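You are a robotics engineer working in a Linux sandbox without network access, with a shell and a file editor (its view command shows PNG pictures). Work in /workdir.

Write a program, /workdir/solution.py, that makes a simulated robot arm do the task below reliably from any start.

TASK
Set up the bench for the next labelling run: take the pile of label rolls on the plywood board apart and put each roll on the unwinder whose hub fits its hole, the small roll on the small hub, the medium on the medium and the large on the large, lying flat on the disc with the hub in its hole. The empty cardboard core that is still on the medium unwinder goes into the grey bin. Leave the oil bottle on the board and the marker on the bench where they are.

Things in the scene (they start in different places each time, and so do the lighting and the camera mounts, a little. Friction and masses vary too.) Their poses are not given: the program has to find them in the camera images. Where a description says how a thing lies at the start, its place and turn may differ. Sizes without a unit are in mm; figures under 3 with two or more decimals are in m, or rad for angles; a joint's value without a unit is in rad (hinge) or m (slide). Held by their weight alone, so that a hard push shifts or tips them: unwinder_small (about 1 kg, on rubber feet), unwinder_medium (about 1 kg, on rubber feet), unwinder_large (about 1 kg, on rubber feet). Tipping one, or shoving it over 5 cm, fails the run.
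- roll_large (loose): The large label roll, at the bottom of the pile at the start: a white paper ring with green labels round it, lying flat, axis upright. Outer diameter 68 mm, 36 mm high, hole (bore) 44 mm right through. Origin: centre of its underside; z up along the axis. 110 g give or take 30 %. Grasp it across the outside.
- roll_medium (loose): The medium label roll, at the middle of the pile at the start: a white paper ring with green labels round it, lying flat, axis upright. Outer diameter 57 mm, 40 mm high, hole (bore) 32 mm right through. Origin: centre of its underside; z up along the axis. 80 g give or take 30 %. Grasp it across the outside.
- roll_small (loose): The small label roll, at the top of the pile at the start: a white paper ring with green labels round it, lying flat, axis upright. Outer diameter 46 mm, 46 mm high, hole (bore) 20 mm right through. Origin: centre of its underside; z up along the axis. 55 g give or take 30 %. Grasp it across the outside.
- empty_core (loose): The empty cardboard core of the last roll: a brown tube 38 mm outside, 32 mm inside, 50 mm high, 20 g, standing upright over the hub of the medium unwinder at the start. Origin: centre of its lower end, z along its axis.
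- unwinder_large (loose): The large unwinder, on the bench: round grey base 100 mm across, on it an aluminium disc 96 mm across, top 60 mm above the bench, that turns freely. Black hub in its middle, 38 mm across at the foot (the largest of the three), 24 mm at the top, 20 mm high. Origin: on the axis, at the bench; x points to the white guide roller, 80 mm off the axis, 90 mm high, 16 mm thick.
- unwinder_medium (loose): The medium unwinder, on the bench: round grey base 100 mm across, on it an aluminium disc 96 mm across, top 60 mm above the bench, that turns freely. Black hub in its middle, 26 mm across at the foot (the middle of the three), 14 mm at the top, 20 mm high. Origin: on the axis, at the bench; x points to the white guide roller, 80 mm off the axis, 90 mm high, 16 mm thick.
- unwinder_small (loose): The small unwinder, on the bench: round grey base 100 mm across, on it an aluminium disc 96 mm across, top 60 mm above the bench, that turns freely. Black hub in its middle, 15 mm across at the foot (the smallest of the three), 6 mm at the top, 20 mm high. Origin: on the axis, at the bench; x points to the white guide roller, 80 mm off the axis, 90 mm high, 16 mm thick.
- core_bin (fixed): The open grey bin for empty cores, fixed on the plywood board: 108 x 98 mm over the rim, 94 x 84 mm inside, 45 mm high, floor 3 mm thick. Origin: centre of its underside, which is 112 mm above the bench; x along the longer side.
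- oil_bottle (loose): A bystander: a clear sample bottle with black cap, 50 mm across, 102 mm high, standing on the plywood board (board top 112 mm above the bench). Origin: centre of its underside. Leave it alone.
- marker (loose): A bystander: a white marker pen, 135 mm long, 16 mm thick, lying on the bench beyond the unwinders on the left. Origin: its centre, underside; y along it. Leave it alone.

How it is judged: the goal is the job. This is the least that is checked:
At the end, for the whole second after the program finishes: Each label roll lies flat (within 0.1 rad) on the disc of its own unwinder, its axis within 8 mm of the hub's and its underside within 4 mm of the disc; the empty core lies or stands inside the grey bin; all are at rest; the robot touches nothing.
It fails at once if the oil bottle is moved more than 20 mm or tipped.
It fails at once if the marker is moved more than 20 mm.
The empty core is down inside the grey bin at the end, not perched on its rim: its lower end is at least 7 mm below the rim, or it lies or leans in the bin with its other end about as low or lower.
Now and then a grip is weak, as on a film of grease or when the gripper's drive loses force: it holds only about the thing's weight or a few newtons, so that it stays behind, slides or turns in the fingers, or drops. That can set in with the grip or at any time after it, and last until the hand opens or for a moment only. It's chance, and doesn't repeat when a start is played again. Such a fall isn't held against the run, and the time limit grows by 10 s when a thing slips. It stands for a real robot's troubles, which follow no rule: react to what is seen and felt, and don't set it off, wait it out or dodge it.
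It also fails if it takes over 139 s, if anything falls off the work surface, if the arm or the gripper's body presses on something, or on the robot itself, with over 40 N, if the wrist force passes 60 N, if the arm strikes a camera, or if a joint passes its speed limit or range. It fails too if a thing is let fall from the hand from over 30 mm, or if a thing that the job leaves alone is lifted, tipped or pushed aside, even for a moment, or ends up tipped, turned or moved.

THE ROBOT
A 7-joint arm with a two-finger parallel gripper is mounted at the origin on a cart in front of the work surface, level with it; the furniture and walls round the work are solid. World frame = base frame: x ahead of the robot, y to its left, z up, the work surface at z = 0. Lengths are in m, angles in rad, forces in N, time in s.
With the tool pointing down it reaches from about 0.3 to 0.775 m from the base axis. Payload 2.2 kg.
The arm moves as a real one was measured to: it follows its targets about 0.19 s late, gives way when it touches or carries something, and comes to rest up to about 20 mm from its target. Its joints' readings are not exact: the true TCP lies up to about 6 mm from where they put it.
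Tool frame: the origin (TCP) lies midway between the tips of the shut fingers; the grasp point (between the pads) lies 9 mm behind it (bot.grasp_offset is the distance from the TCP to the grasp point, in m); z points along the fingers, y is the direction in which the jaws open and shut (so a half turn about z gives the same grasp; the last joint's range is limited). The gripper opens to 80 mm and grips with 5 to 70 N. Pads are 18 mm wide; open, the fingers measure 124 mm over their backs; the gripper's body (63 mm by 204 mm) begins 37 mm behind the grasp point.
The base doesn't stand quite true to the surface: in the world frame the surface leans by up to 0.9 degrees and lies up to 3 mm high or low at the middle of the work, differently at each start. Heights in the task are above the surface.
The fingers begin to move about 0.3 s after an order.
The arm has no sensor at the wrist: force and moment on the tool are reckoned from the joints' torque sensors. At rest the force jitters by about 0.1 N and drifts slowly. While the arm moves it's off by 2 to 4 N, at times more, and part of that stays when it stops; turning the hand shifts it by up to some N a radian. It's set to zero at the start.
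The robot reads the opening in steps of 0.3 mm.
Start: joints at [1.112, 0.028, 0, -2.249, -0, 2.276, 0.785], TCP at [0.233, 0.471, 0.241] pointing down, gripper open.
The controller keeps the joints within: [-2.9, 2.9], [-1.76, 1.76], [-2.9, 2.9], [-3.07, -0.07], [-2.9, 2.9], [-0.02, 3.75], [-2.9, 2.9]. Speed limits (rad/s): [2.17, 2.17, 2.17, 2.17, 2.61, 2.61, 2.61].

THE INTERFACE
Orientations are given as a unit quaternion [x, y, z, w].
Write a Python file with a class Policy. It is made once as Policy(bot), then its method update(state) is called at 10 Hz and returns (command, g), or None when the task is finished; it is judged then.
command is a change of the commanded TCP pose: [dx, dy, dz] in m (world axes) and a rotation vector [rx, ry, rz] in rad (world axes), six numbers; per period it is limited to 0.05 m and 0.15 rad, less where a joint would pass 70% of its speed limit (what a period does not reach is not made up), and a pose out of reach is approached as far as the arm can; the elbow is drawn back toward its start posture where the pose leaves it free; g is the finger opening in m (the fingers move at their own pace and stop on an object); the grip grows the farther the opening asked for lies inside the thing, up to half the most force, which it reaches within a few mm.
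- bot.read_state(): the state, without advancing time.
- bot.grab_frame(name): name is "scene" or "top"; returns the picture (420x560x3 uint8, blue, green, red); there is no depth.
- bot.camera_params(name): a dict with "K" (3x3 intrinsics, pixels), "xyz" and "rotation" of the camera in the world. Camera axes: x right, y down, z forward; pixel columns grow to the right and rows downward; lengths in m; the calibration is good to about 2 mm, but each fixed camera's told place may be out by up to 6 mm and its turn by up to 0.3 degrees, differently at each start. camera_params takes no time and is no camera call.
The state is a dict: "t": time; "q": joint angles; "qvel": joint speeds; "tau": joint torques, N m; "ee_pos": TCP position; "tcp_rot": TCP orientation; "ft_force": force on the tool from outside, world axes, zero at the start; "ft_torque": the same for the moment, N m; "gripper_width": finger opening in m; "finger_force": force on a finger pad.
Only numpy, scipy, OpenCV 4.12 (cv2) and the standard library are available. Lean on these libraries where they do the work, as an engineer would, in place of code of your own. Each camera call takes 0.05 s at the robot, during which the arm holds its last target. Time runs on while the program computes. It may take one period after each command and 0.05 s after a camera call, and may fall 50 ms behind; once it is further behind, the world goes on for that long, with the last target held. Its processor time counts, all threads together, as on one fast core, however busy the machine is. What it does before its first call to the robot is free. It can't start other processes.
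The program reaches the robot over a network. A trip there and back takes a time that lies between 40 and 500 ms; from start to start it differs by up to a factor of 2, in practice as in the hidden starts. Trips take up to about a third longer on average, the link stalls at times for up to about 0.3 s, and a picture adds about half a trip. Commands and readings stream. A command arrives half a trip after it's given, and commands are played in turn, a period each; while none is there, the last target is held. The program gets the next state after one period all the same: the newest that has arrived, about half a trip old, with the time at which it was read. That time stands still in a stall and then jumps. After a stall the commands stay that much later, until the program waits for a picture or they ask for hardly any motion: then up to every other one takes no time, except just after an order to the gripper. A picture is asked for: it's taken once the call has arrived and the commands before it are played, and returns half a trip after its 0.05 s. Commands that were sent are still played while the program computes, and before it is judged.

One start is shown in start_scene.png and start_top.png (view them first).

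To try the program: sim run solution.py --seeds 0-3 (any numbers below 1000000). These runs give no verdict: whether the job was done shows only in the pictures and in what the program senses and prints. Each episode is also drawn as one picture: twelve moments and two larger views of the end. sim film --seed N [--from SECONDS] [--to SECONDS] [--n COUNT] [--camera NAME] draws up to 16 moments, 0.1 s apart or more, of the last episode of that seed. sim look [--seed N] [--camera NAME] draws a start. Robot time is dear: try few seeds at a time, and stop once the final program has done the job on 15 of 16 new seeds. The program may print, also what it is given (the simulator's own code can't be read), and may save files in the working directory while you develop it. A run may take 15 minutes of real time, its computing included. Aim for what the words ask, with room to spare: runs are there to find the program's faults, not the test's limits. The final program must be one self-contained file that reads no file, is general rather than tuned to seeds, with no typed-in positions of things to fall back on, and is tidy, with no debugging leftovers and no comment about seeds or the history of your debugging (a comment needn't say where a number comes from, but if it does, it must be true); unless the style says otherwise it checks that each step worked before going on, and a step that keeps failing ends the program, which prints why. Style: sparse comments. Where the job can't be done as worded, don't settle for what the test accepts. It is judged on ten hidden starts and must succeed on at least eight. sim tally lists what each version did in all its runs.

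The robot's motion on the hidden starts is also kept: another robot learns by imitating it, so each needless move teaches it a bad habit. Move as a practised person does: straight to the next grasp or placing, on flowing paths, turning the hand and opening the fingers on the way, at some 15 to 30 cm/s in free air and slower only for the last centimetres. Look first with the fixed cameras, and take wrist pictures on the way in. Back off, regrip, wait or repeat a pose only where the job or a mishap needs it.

View /workdir/start_scene.png

View /workdir/start_top.png

```bash
cd /workdir; ls -la; sim --help; sim run --help; sim look --help; sim film --help; nproc; python3 -c "import cv2,scipy,numpy;print(cv2.__version__,scipy.__version__,numpy.__version__)"; python3 -c "import matplotlib"
```

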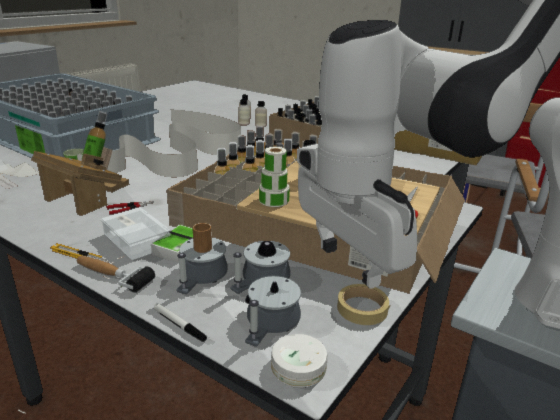

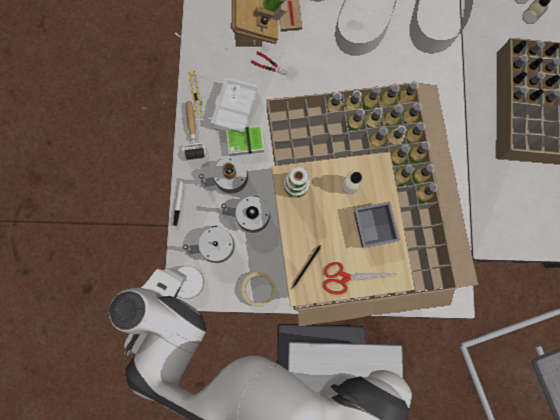

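```text
total 672
drwxr-xr-x  3 agent agent   4096 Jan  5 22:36 .
drwxr-xr-x 23 root  root    4096 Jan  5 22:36 ..
drwxr-xr-x  2 agent agent   4096 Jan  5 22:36 pics
-rw-r--r--  1 agent agent 362313 Jan  1  1970 start_scene.png
-rw-r--r--  1 agent agent 310425 Jan  1  1970 start_top.png
usage: sim [-h] {run,look,film,tally} ...

positional arguments:
  {run,look,film,tally}

options:
  -h, --help            show this help message and exit
usage: sim run [-h] [--seeds SEEDS] [--film] program

positional arguments:
  program

options:
  -h, --help     show this help message and exit
  --seeds SEEDS
  --film
usage: sim look [-h] [--seed SEED] [--camera CAMERA]

options:
  -h, --help       show this help message and exit
  --seed SEED
  --camera CAMERA
usage: sim film [-h] [--seed SEED] [--from START] [--to STOP] [--n N]
                [--camera CAMERA]

options:
  -h, --help       show this help message and exit
  --seed SEED
  --from START
  --to STOP
  --n N
  --camera CAMERA
4
4.12.0 1.16.1 2.3.5
Traceback (most recent call last):
  File "<string>", line 1, in <module>
    import matplotlib
ModuleNotFoundError: No module named 'matplotlib'
```

```bash
cd /workdir; mkdir -p data; cat > grab.py <<'E'
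import numpy as np, cv2, pickle, os, time
class Policy:
    def __init__(s, bot):
        s.bot=bot
    def update(s, st):
        b=s.bot
        d={'st':st}
        for n in ('scene','top'):
            d[n]=b.grab_frame(n); d[n+'_p']=b.camera_params(n)
        d['top2']=b.grab_frame('top')
        k='%d'%(abs(hash(tuple(np.round(d['top_p']['xyz'],6))))%10**8)
        pickle.dump(d,open('/workdir/data/g_%s.pkl'%k,'wb'))
        print('KEY',k, b.read_state()['t'])
        print(st, d['scene_p'], d['top_p'], b.grasp_offset)
        return None
E
time sim run grab.py --seeds 0-1; ls data pics; sim look --seed 2; ls pics
```

```text
seed 0: ran (1.94 s)
  peaks (forces smoothed over 0.04 s; joint_speed as a share of its limit): {'wrist_N': 0.04, 'joint_speed': 0.0}
  printed:
    KEY 59217777 0.5833
    {'t': 0.0, 'q': array([ 1.11189221e+00,  3.41805571e-02,  1.15279285e-04, -2.24793023e+00,
           -1.45804041e-05,  2.27618323e+00,  7.85415155e-01]), 'qvel': array([-0.00212748, -0.00069034, -0.00173418, -0.00011051,  0.00103529,
            0.00325646,  0.0001971 ]), 'tau': array([ -0.12470763, -30.3908177 ,  -0.08229925,  21.29871368,
             0.47336172,   2.42570538,  -0.05371997]), 'ee_pos': array([0.2323667 , 0.47043107, 0.23808569]), 'tcp_rot': array([ 0.84936967,  0.5277901 , -0.00251545,  0.00156732]), 'ft_force': array([0., 0., 0.]), 'ft_torque': array([-0.00136158, -0.00088072, -0.00204803]), 'finger_force': 0.0, 'gripper_width': 0.08056} {'K': array([[484.66393416,   0.        , 278.54498769],
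           [  0.        , 484.66393416, 210.39052786],
           [  0.        ,   0.        ,   1.        ]]), 'xyz': array([0.0018831 , 0.94469706, 0.55769421]), 'rotation': array([-0.22396718,  0.81586128, -0.50957075,  0.15667395])} {'K': array([[493.61324351,   0.        , 274.90387519],
           [  0.        , 493.61324351, 204.32056566],
           [  0.        ,   0.        ,   1.        ]]), 'xyz': array([0.26423062, 0.21062531, 1.42346403]), 'rotation': array([ 0.70452145, -0.70311095,  0.0659348 , -0.07026461])} 0.0088
seed 1: ran (1.77 s)
  peaks (forces smoothed over 0.04 s; joint_speed as a share of its limit): {'wrist_N': 0.02, 'joint_speed': 0.0}
  printed:
    KEY 37719950 0.4417
    {'t': 0.0, 'q': array([ 1.11190184e+00,  3.42209114e-02,  1.01933915e-04, -2.24793629e+00,
           -1.20850344e-05,  2.27621098e+00,  7.85396013e-01]), 'qvel': array([-1.81783326e-03,  5.64134595e-05,  2.59923509e-03,  2.40340161e-03,
            1.38129602e-03,  1.13727304e-03,  1.08458085e-03]), 'tau': array([ -0.33879933, -30.08642501,  -0.28508197,  21.45365064,
             0.48835477,   2.45425822,  -0.05419979]), 'ee_pos': array([0.23236815, 0.47043013, 0.2380643 ]), 'tcp_rot': array([ 0.849366  ,  0.52779595, -0.00252377,  0.0015716 ]), 'ft_force': array([0., 0., 0.]), 'ft_torque': array([ 0.00202101, -0.00462398,  0.00136805]), 'finger_force': 0.0, 'gripper_width': 0.08056} {'K': array([[484.66393416,   0.        , 278.54498769],
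           [  0.        , 484.66393416, 210.39052786],
           [  0.        ,   0.        ,   1.        ]]), 'xyz': array([0.02479024, 0.96816629, 0.55660882]), 'rotation': array([-0.25036878,  0.8095347 , -0.5083867 ,  0.15333624])} {'K': array([[493.61324351,   0.        , 274.90387519],
           [  0.        , 493.61324351, 204.32056566],
           [  0.        ,   0.        ,   1.        ]]), 'xyz': array([0.28124313, 0.21298284, 1.41890057]), 'rotation': array([-0.6983452 ,  0.71148482, -0.05734839,  0.05305185])} 0.0088
2 run
data:
g_37719950.pkl
g_59217777.pkl

pics:
picture: /workdir/pics/look_1.png
look_1.png

real	0m5.085s
user	0m0.012s
sys	0m0.008s
```

```bash
cd /workdir; sed -i '/print(st,/d' grab.py; rm data/*; sim run grab.py --seeds 0-15 > g.log; python3 - <<'E'
import re,os,pickle,cv2,numpy as np
for s,k in re.findall(r'seed (\d+):.*?KEY (\d+)',open('g.log').read(),re.S): os.rename(f'data/g_{k}.pkl',f'data/s{s}.pkl')
D=[pickle.load(open(f'data/s{i}.pkl','rb')) for i in range(16)]
def grid(ims,n): return np.vstack([np.hstack(ims[i:i+n]) for i in range(0,len(ims),n)])
cv2.imwrite('pics/a.png',grid([cv2.resize(d['top'][120:330,150:430],None,fx=1.7,fy=1.7,interpolation=cv2.INTER_CUBIC) for d in D],4))
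cv2.imwrite('pics/b.png',grid([cv2.resize(d['scene'][120:370,130:410],None,fx=1.7,fy=1.7,interpolation=cv2.INTER_CUBIC) for d in D],4))
d=D[0]
cv2.imwrite('pics/c.png',cv2.resize(d['top'][140:280,170:410],None,fx=7,fy=7,interpolation=cv2.INTER_NEAREST))
cv2.imwrite('pics/d.png',cv2.resize(d['scene'][135:350,160:330],None,fx=6,fy=6,interpolation=cv2.INTER_NEAREST))
E
grep KEY g.log; sim tally
```

View /workdir/pics/a.png

View /workdir/pics/b.png

View /workdir/pics/c.png

View /workdir/pics/d.png

```text
    KEY 59217777 0.5833
    KEY 37719950 0.4417
    KEY 87159545 0.6417
    KEY 47026735 0.3917
    KEY 39274947 0.4
    KEY 33449367 0.6417
    KEY 80841685 0.4417
    KEY 8210567 0.5083
    KEY 11709449 0.4667
    KEY 16847129 0.4583
    KEY 46697400 0.4583
    KEY 23653661 0.4083
    KEY 19502467 0.4583
    KEY 9689875 0.375
    KEY 63375492 0.55
    KEY 73343767 0.5833
version 1, grab.py: 2 runs, on seeds 0-1; peak wrist force 0 N, highest fall 0 mm, largest shift of a thing to be left alone 0 mm
version 2, grab.py: 16 runs, on seeds 0-15; peak wrist force 0 N, highest fall 0 mm, largest shift of a thing to be left alone 0 mm
The program as it stands hasn't run.
```

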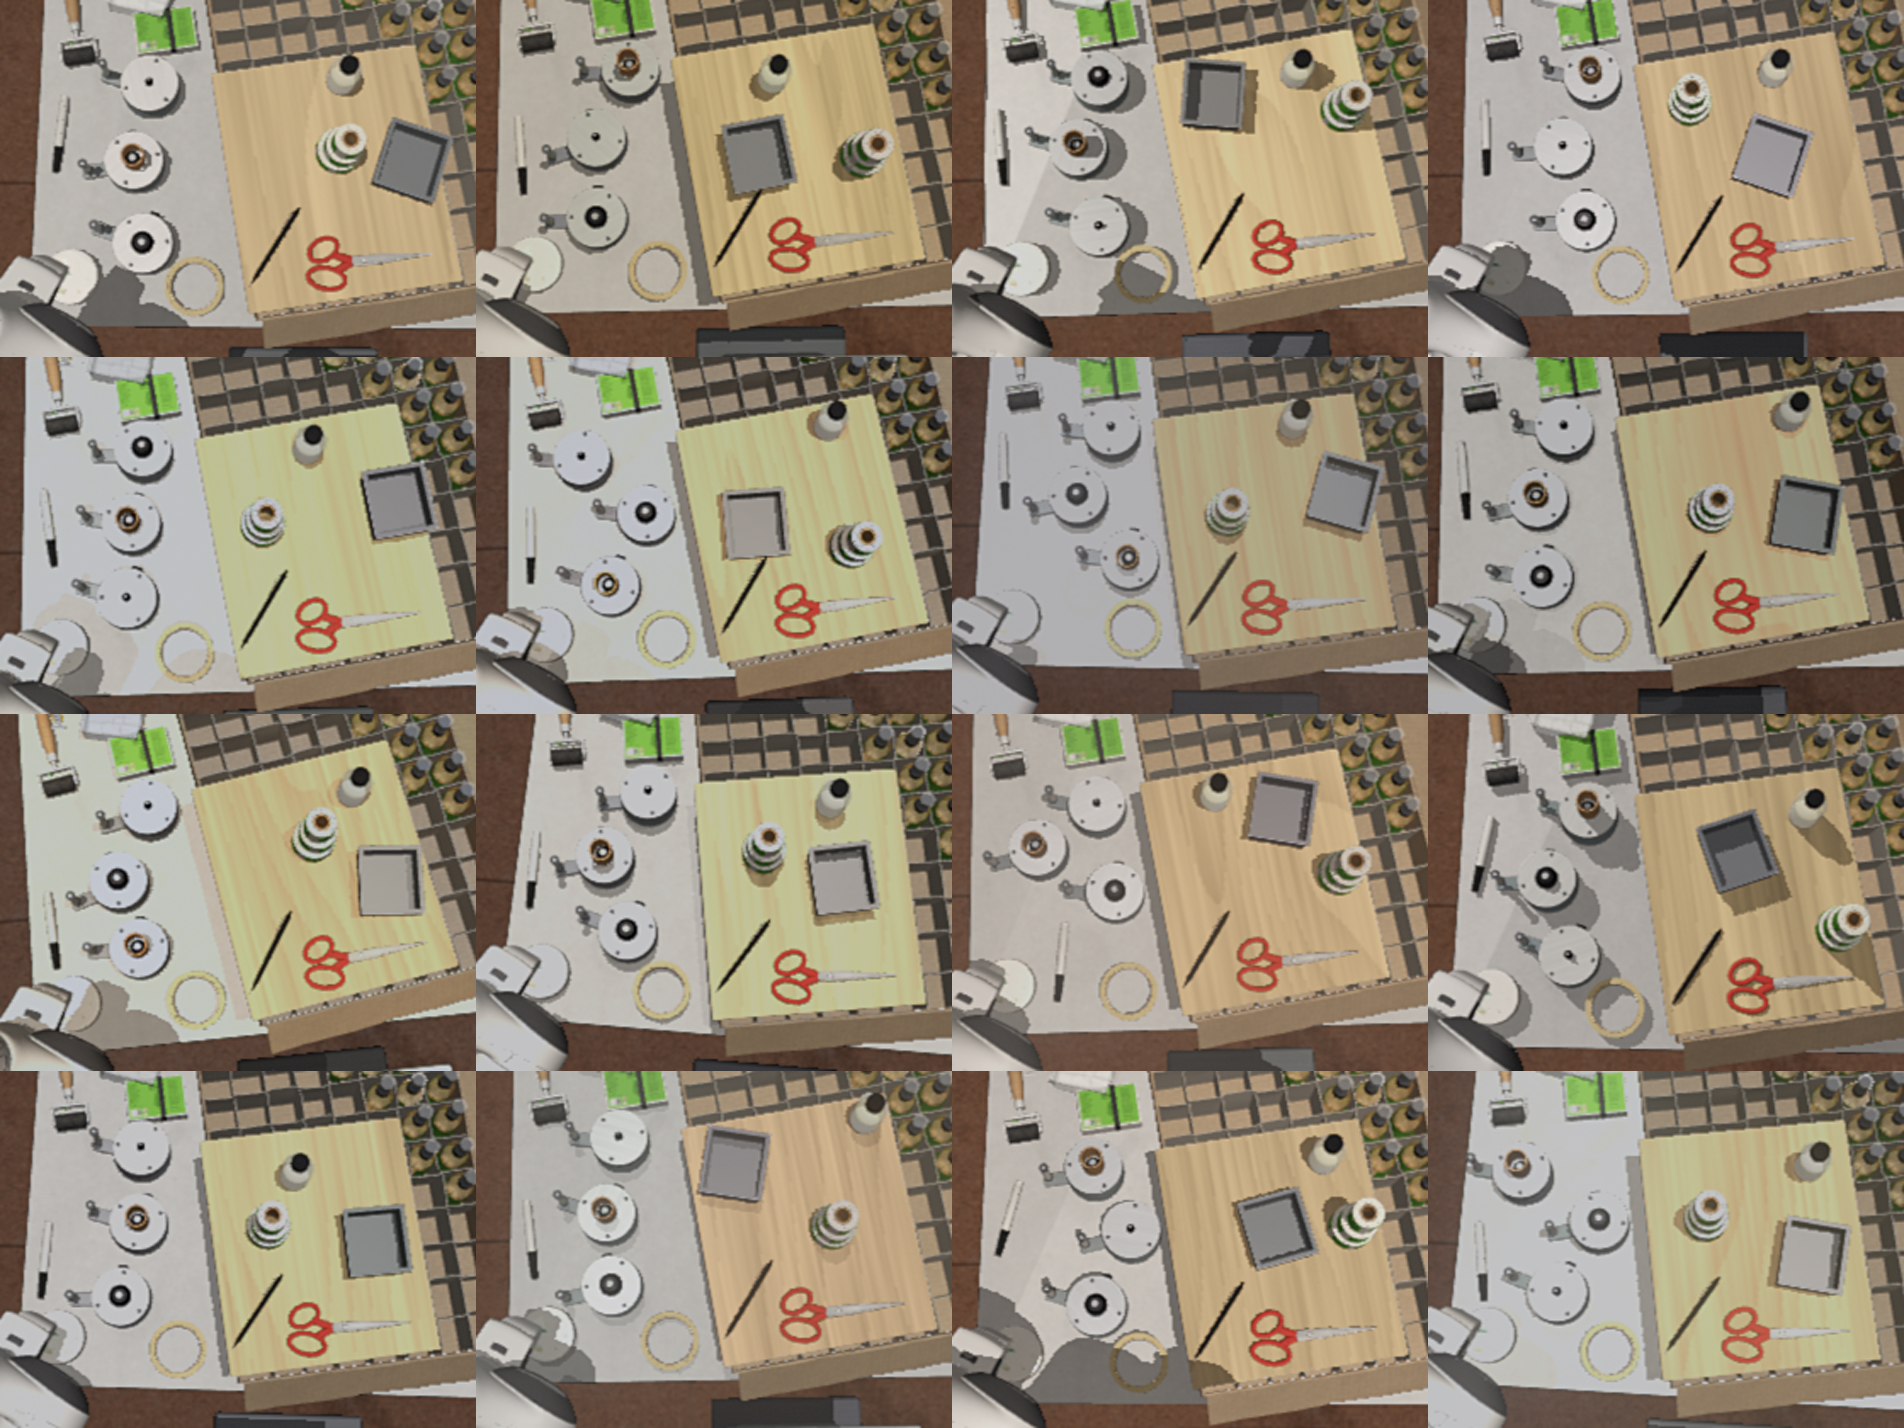

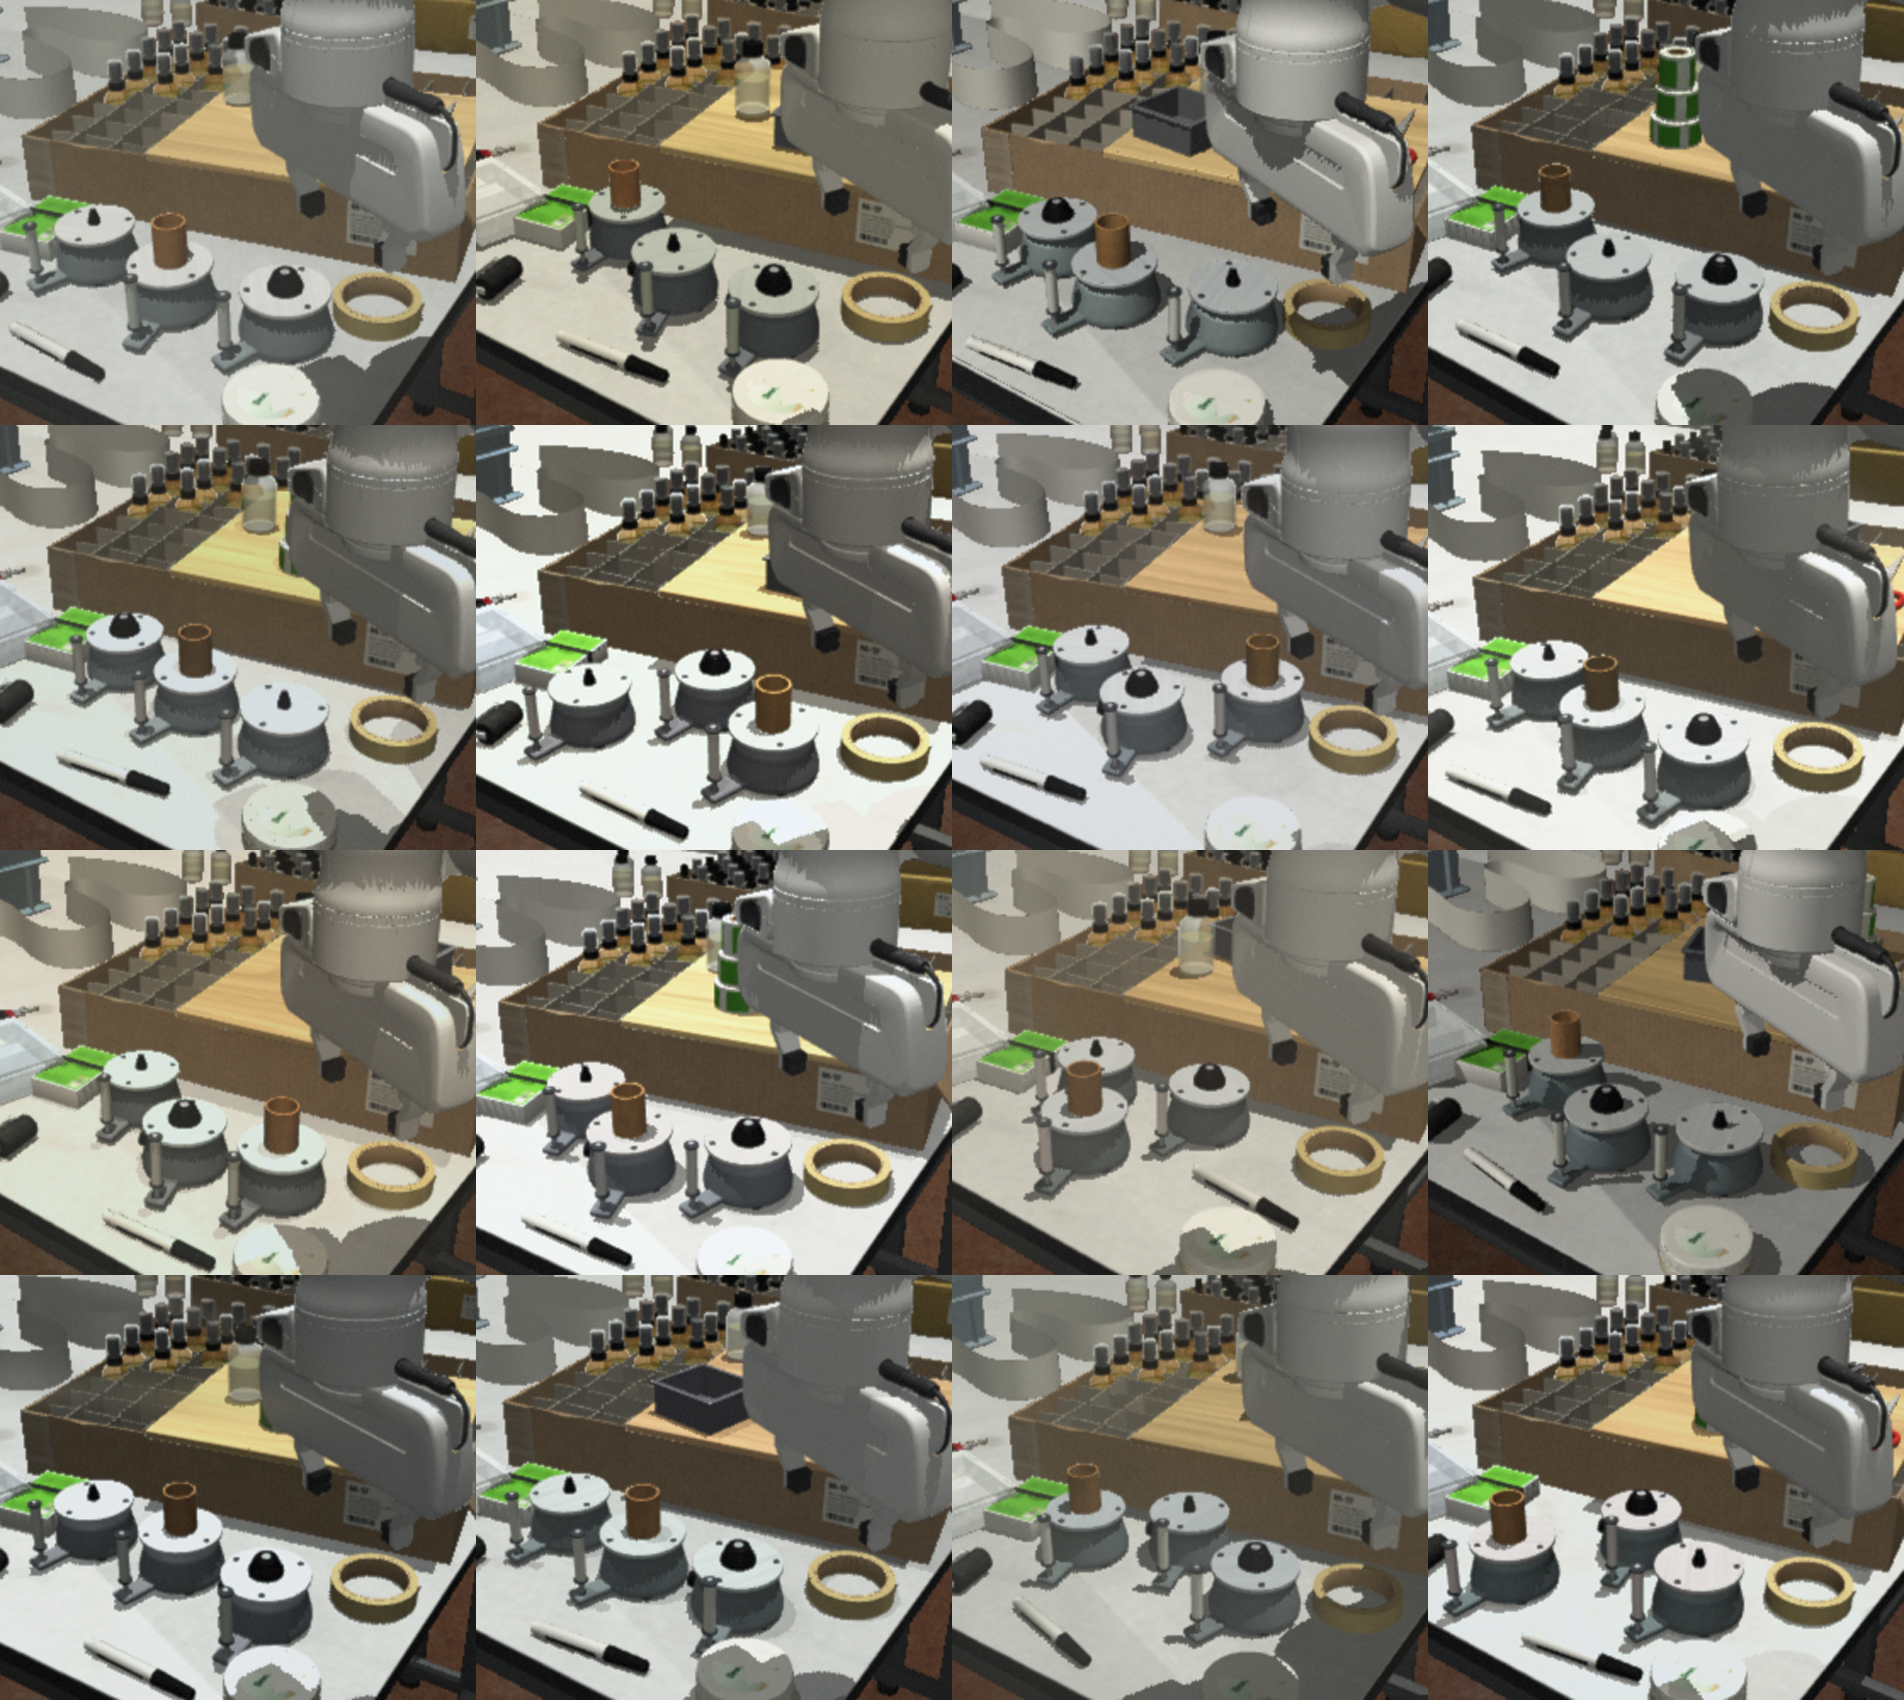

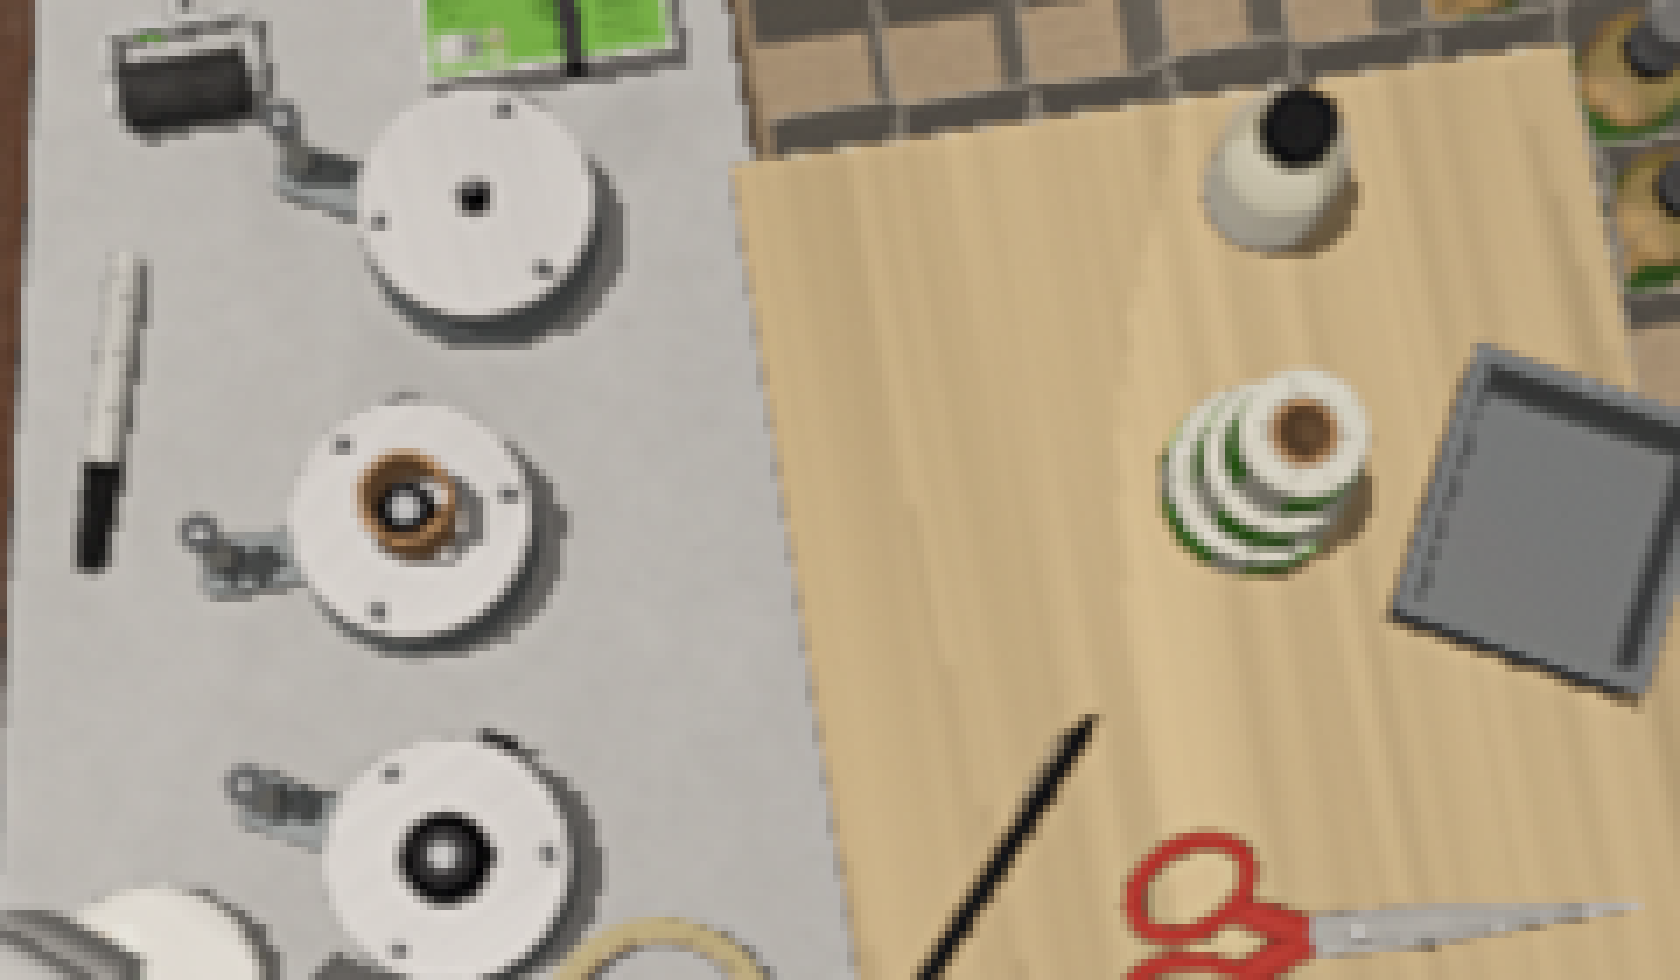

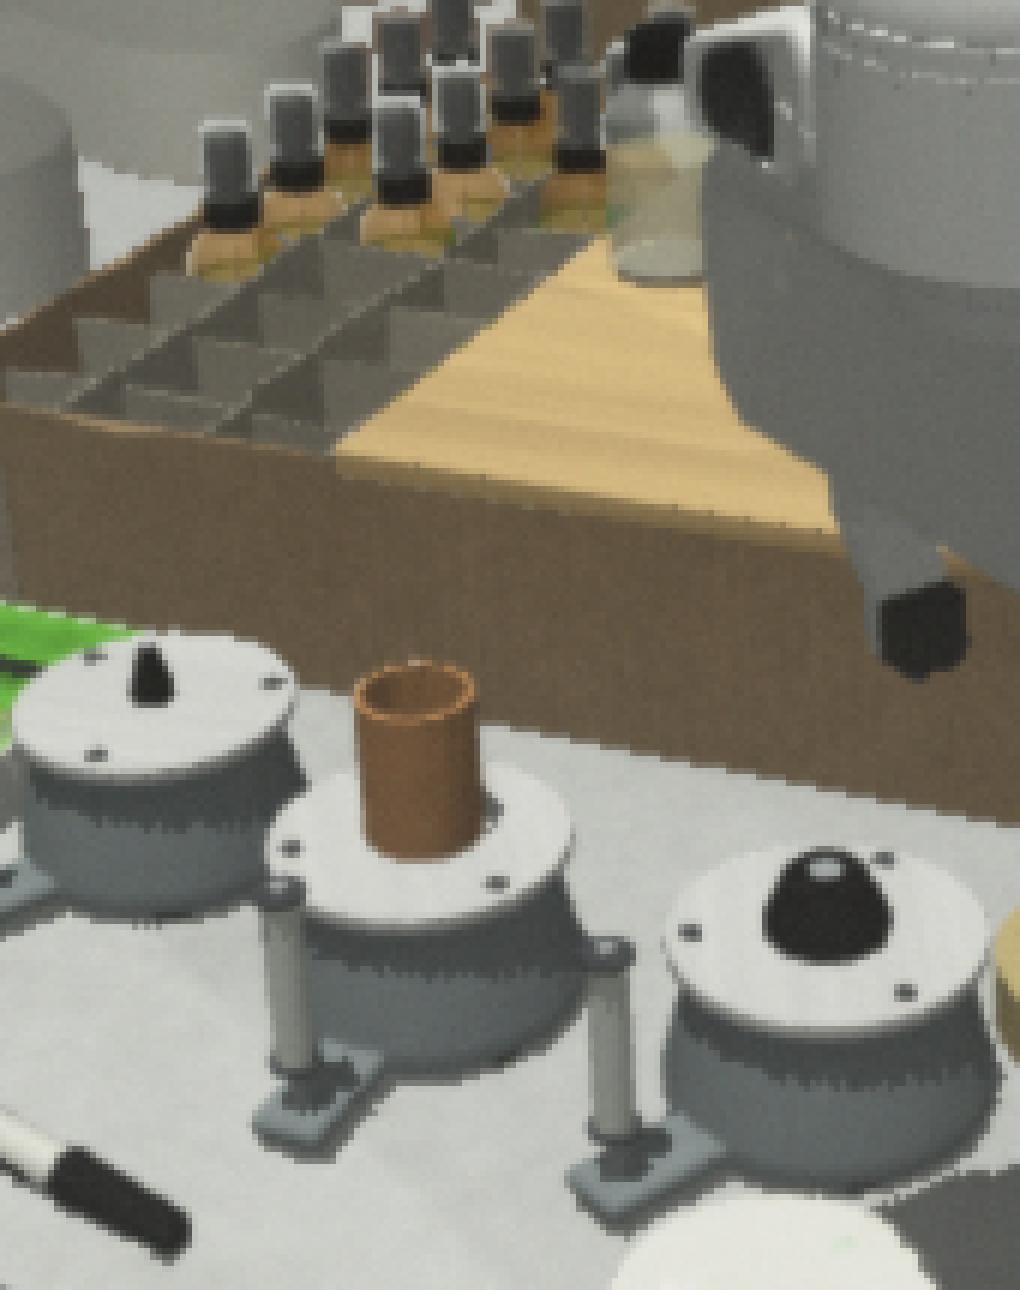

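```bash
cd /workdir; cat > u.py <<'E'
import pickle,cv2,numpy as np,glob
from scipy.spatial.transform import Rotation as R
np.set_printoptions(precision=4,suppress=True,linewidth=170)
def load(i): return pickle.load(open(f'/workdir/data/s{i}.pkl','rb'))
def grid(ims,n):
    ims=list(ims)
    while len(ims)%n: ims.append(ims[0]*0)
    return np.vstack([np.hstack(ims[i:i+n]) for i in range(0,len(ims),n)])
def up(im,f,k=cv2.INTER_NEAREST): return cv2.resize(im,None,fx=f,fy=f,interpolation=k)
def proj(p,X):
    c=R.from_quat(p['rotation']).inv().apply(np.array(X)-p['xyz'])@p['K'].T
    return c[...,:2]/c[...,2:]
def crop(im,uv,r):
    return cv2.getRectSubPix(im,(2*r+1,2*r+1),(float(round(uv[0])),float(round(uv[1]))))
E
python3 - <<'E'
from u import *
D=[load(i) for i in range(16)]
a=[up(crop(d['top'],proj(d['top_p'],d['st']['ee_pos']+[0,0,.12]),55),4) for d in D[:12:3]+[D[11],D[1],D[2],D[8]]]
b=[up(crop(d['scene'],proj(d['scene_p'],d['st']['ee_pos']+[0,0,.02]),55),4) for d in D[:12:3]]
cv2.imwrite('pics/a.png',grid(a+b,4))
s=cv2.imread('start_scene.png')
cv2.imwrite('pics/b.png',np.hstack([up(crop(D[3]['scene'],(276,178),40),10),up(crop(s,(276,178),40),10)]))
print((D[0]['top'].astype(float)-D[0]['top2']).std())
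cv2.imwrite('pics/c.png',grid([D[i]['top'] for i in (0,6,8,9,11,13)],3))
E
```

View /workdir/pics/a.png

View /workdir/pics/b.png

View /workdir/pics/c.png

```text
0.7807953516621743
```

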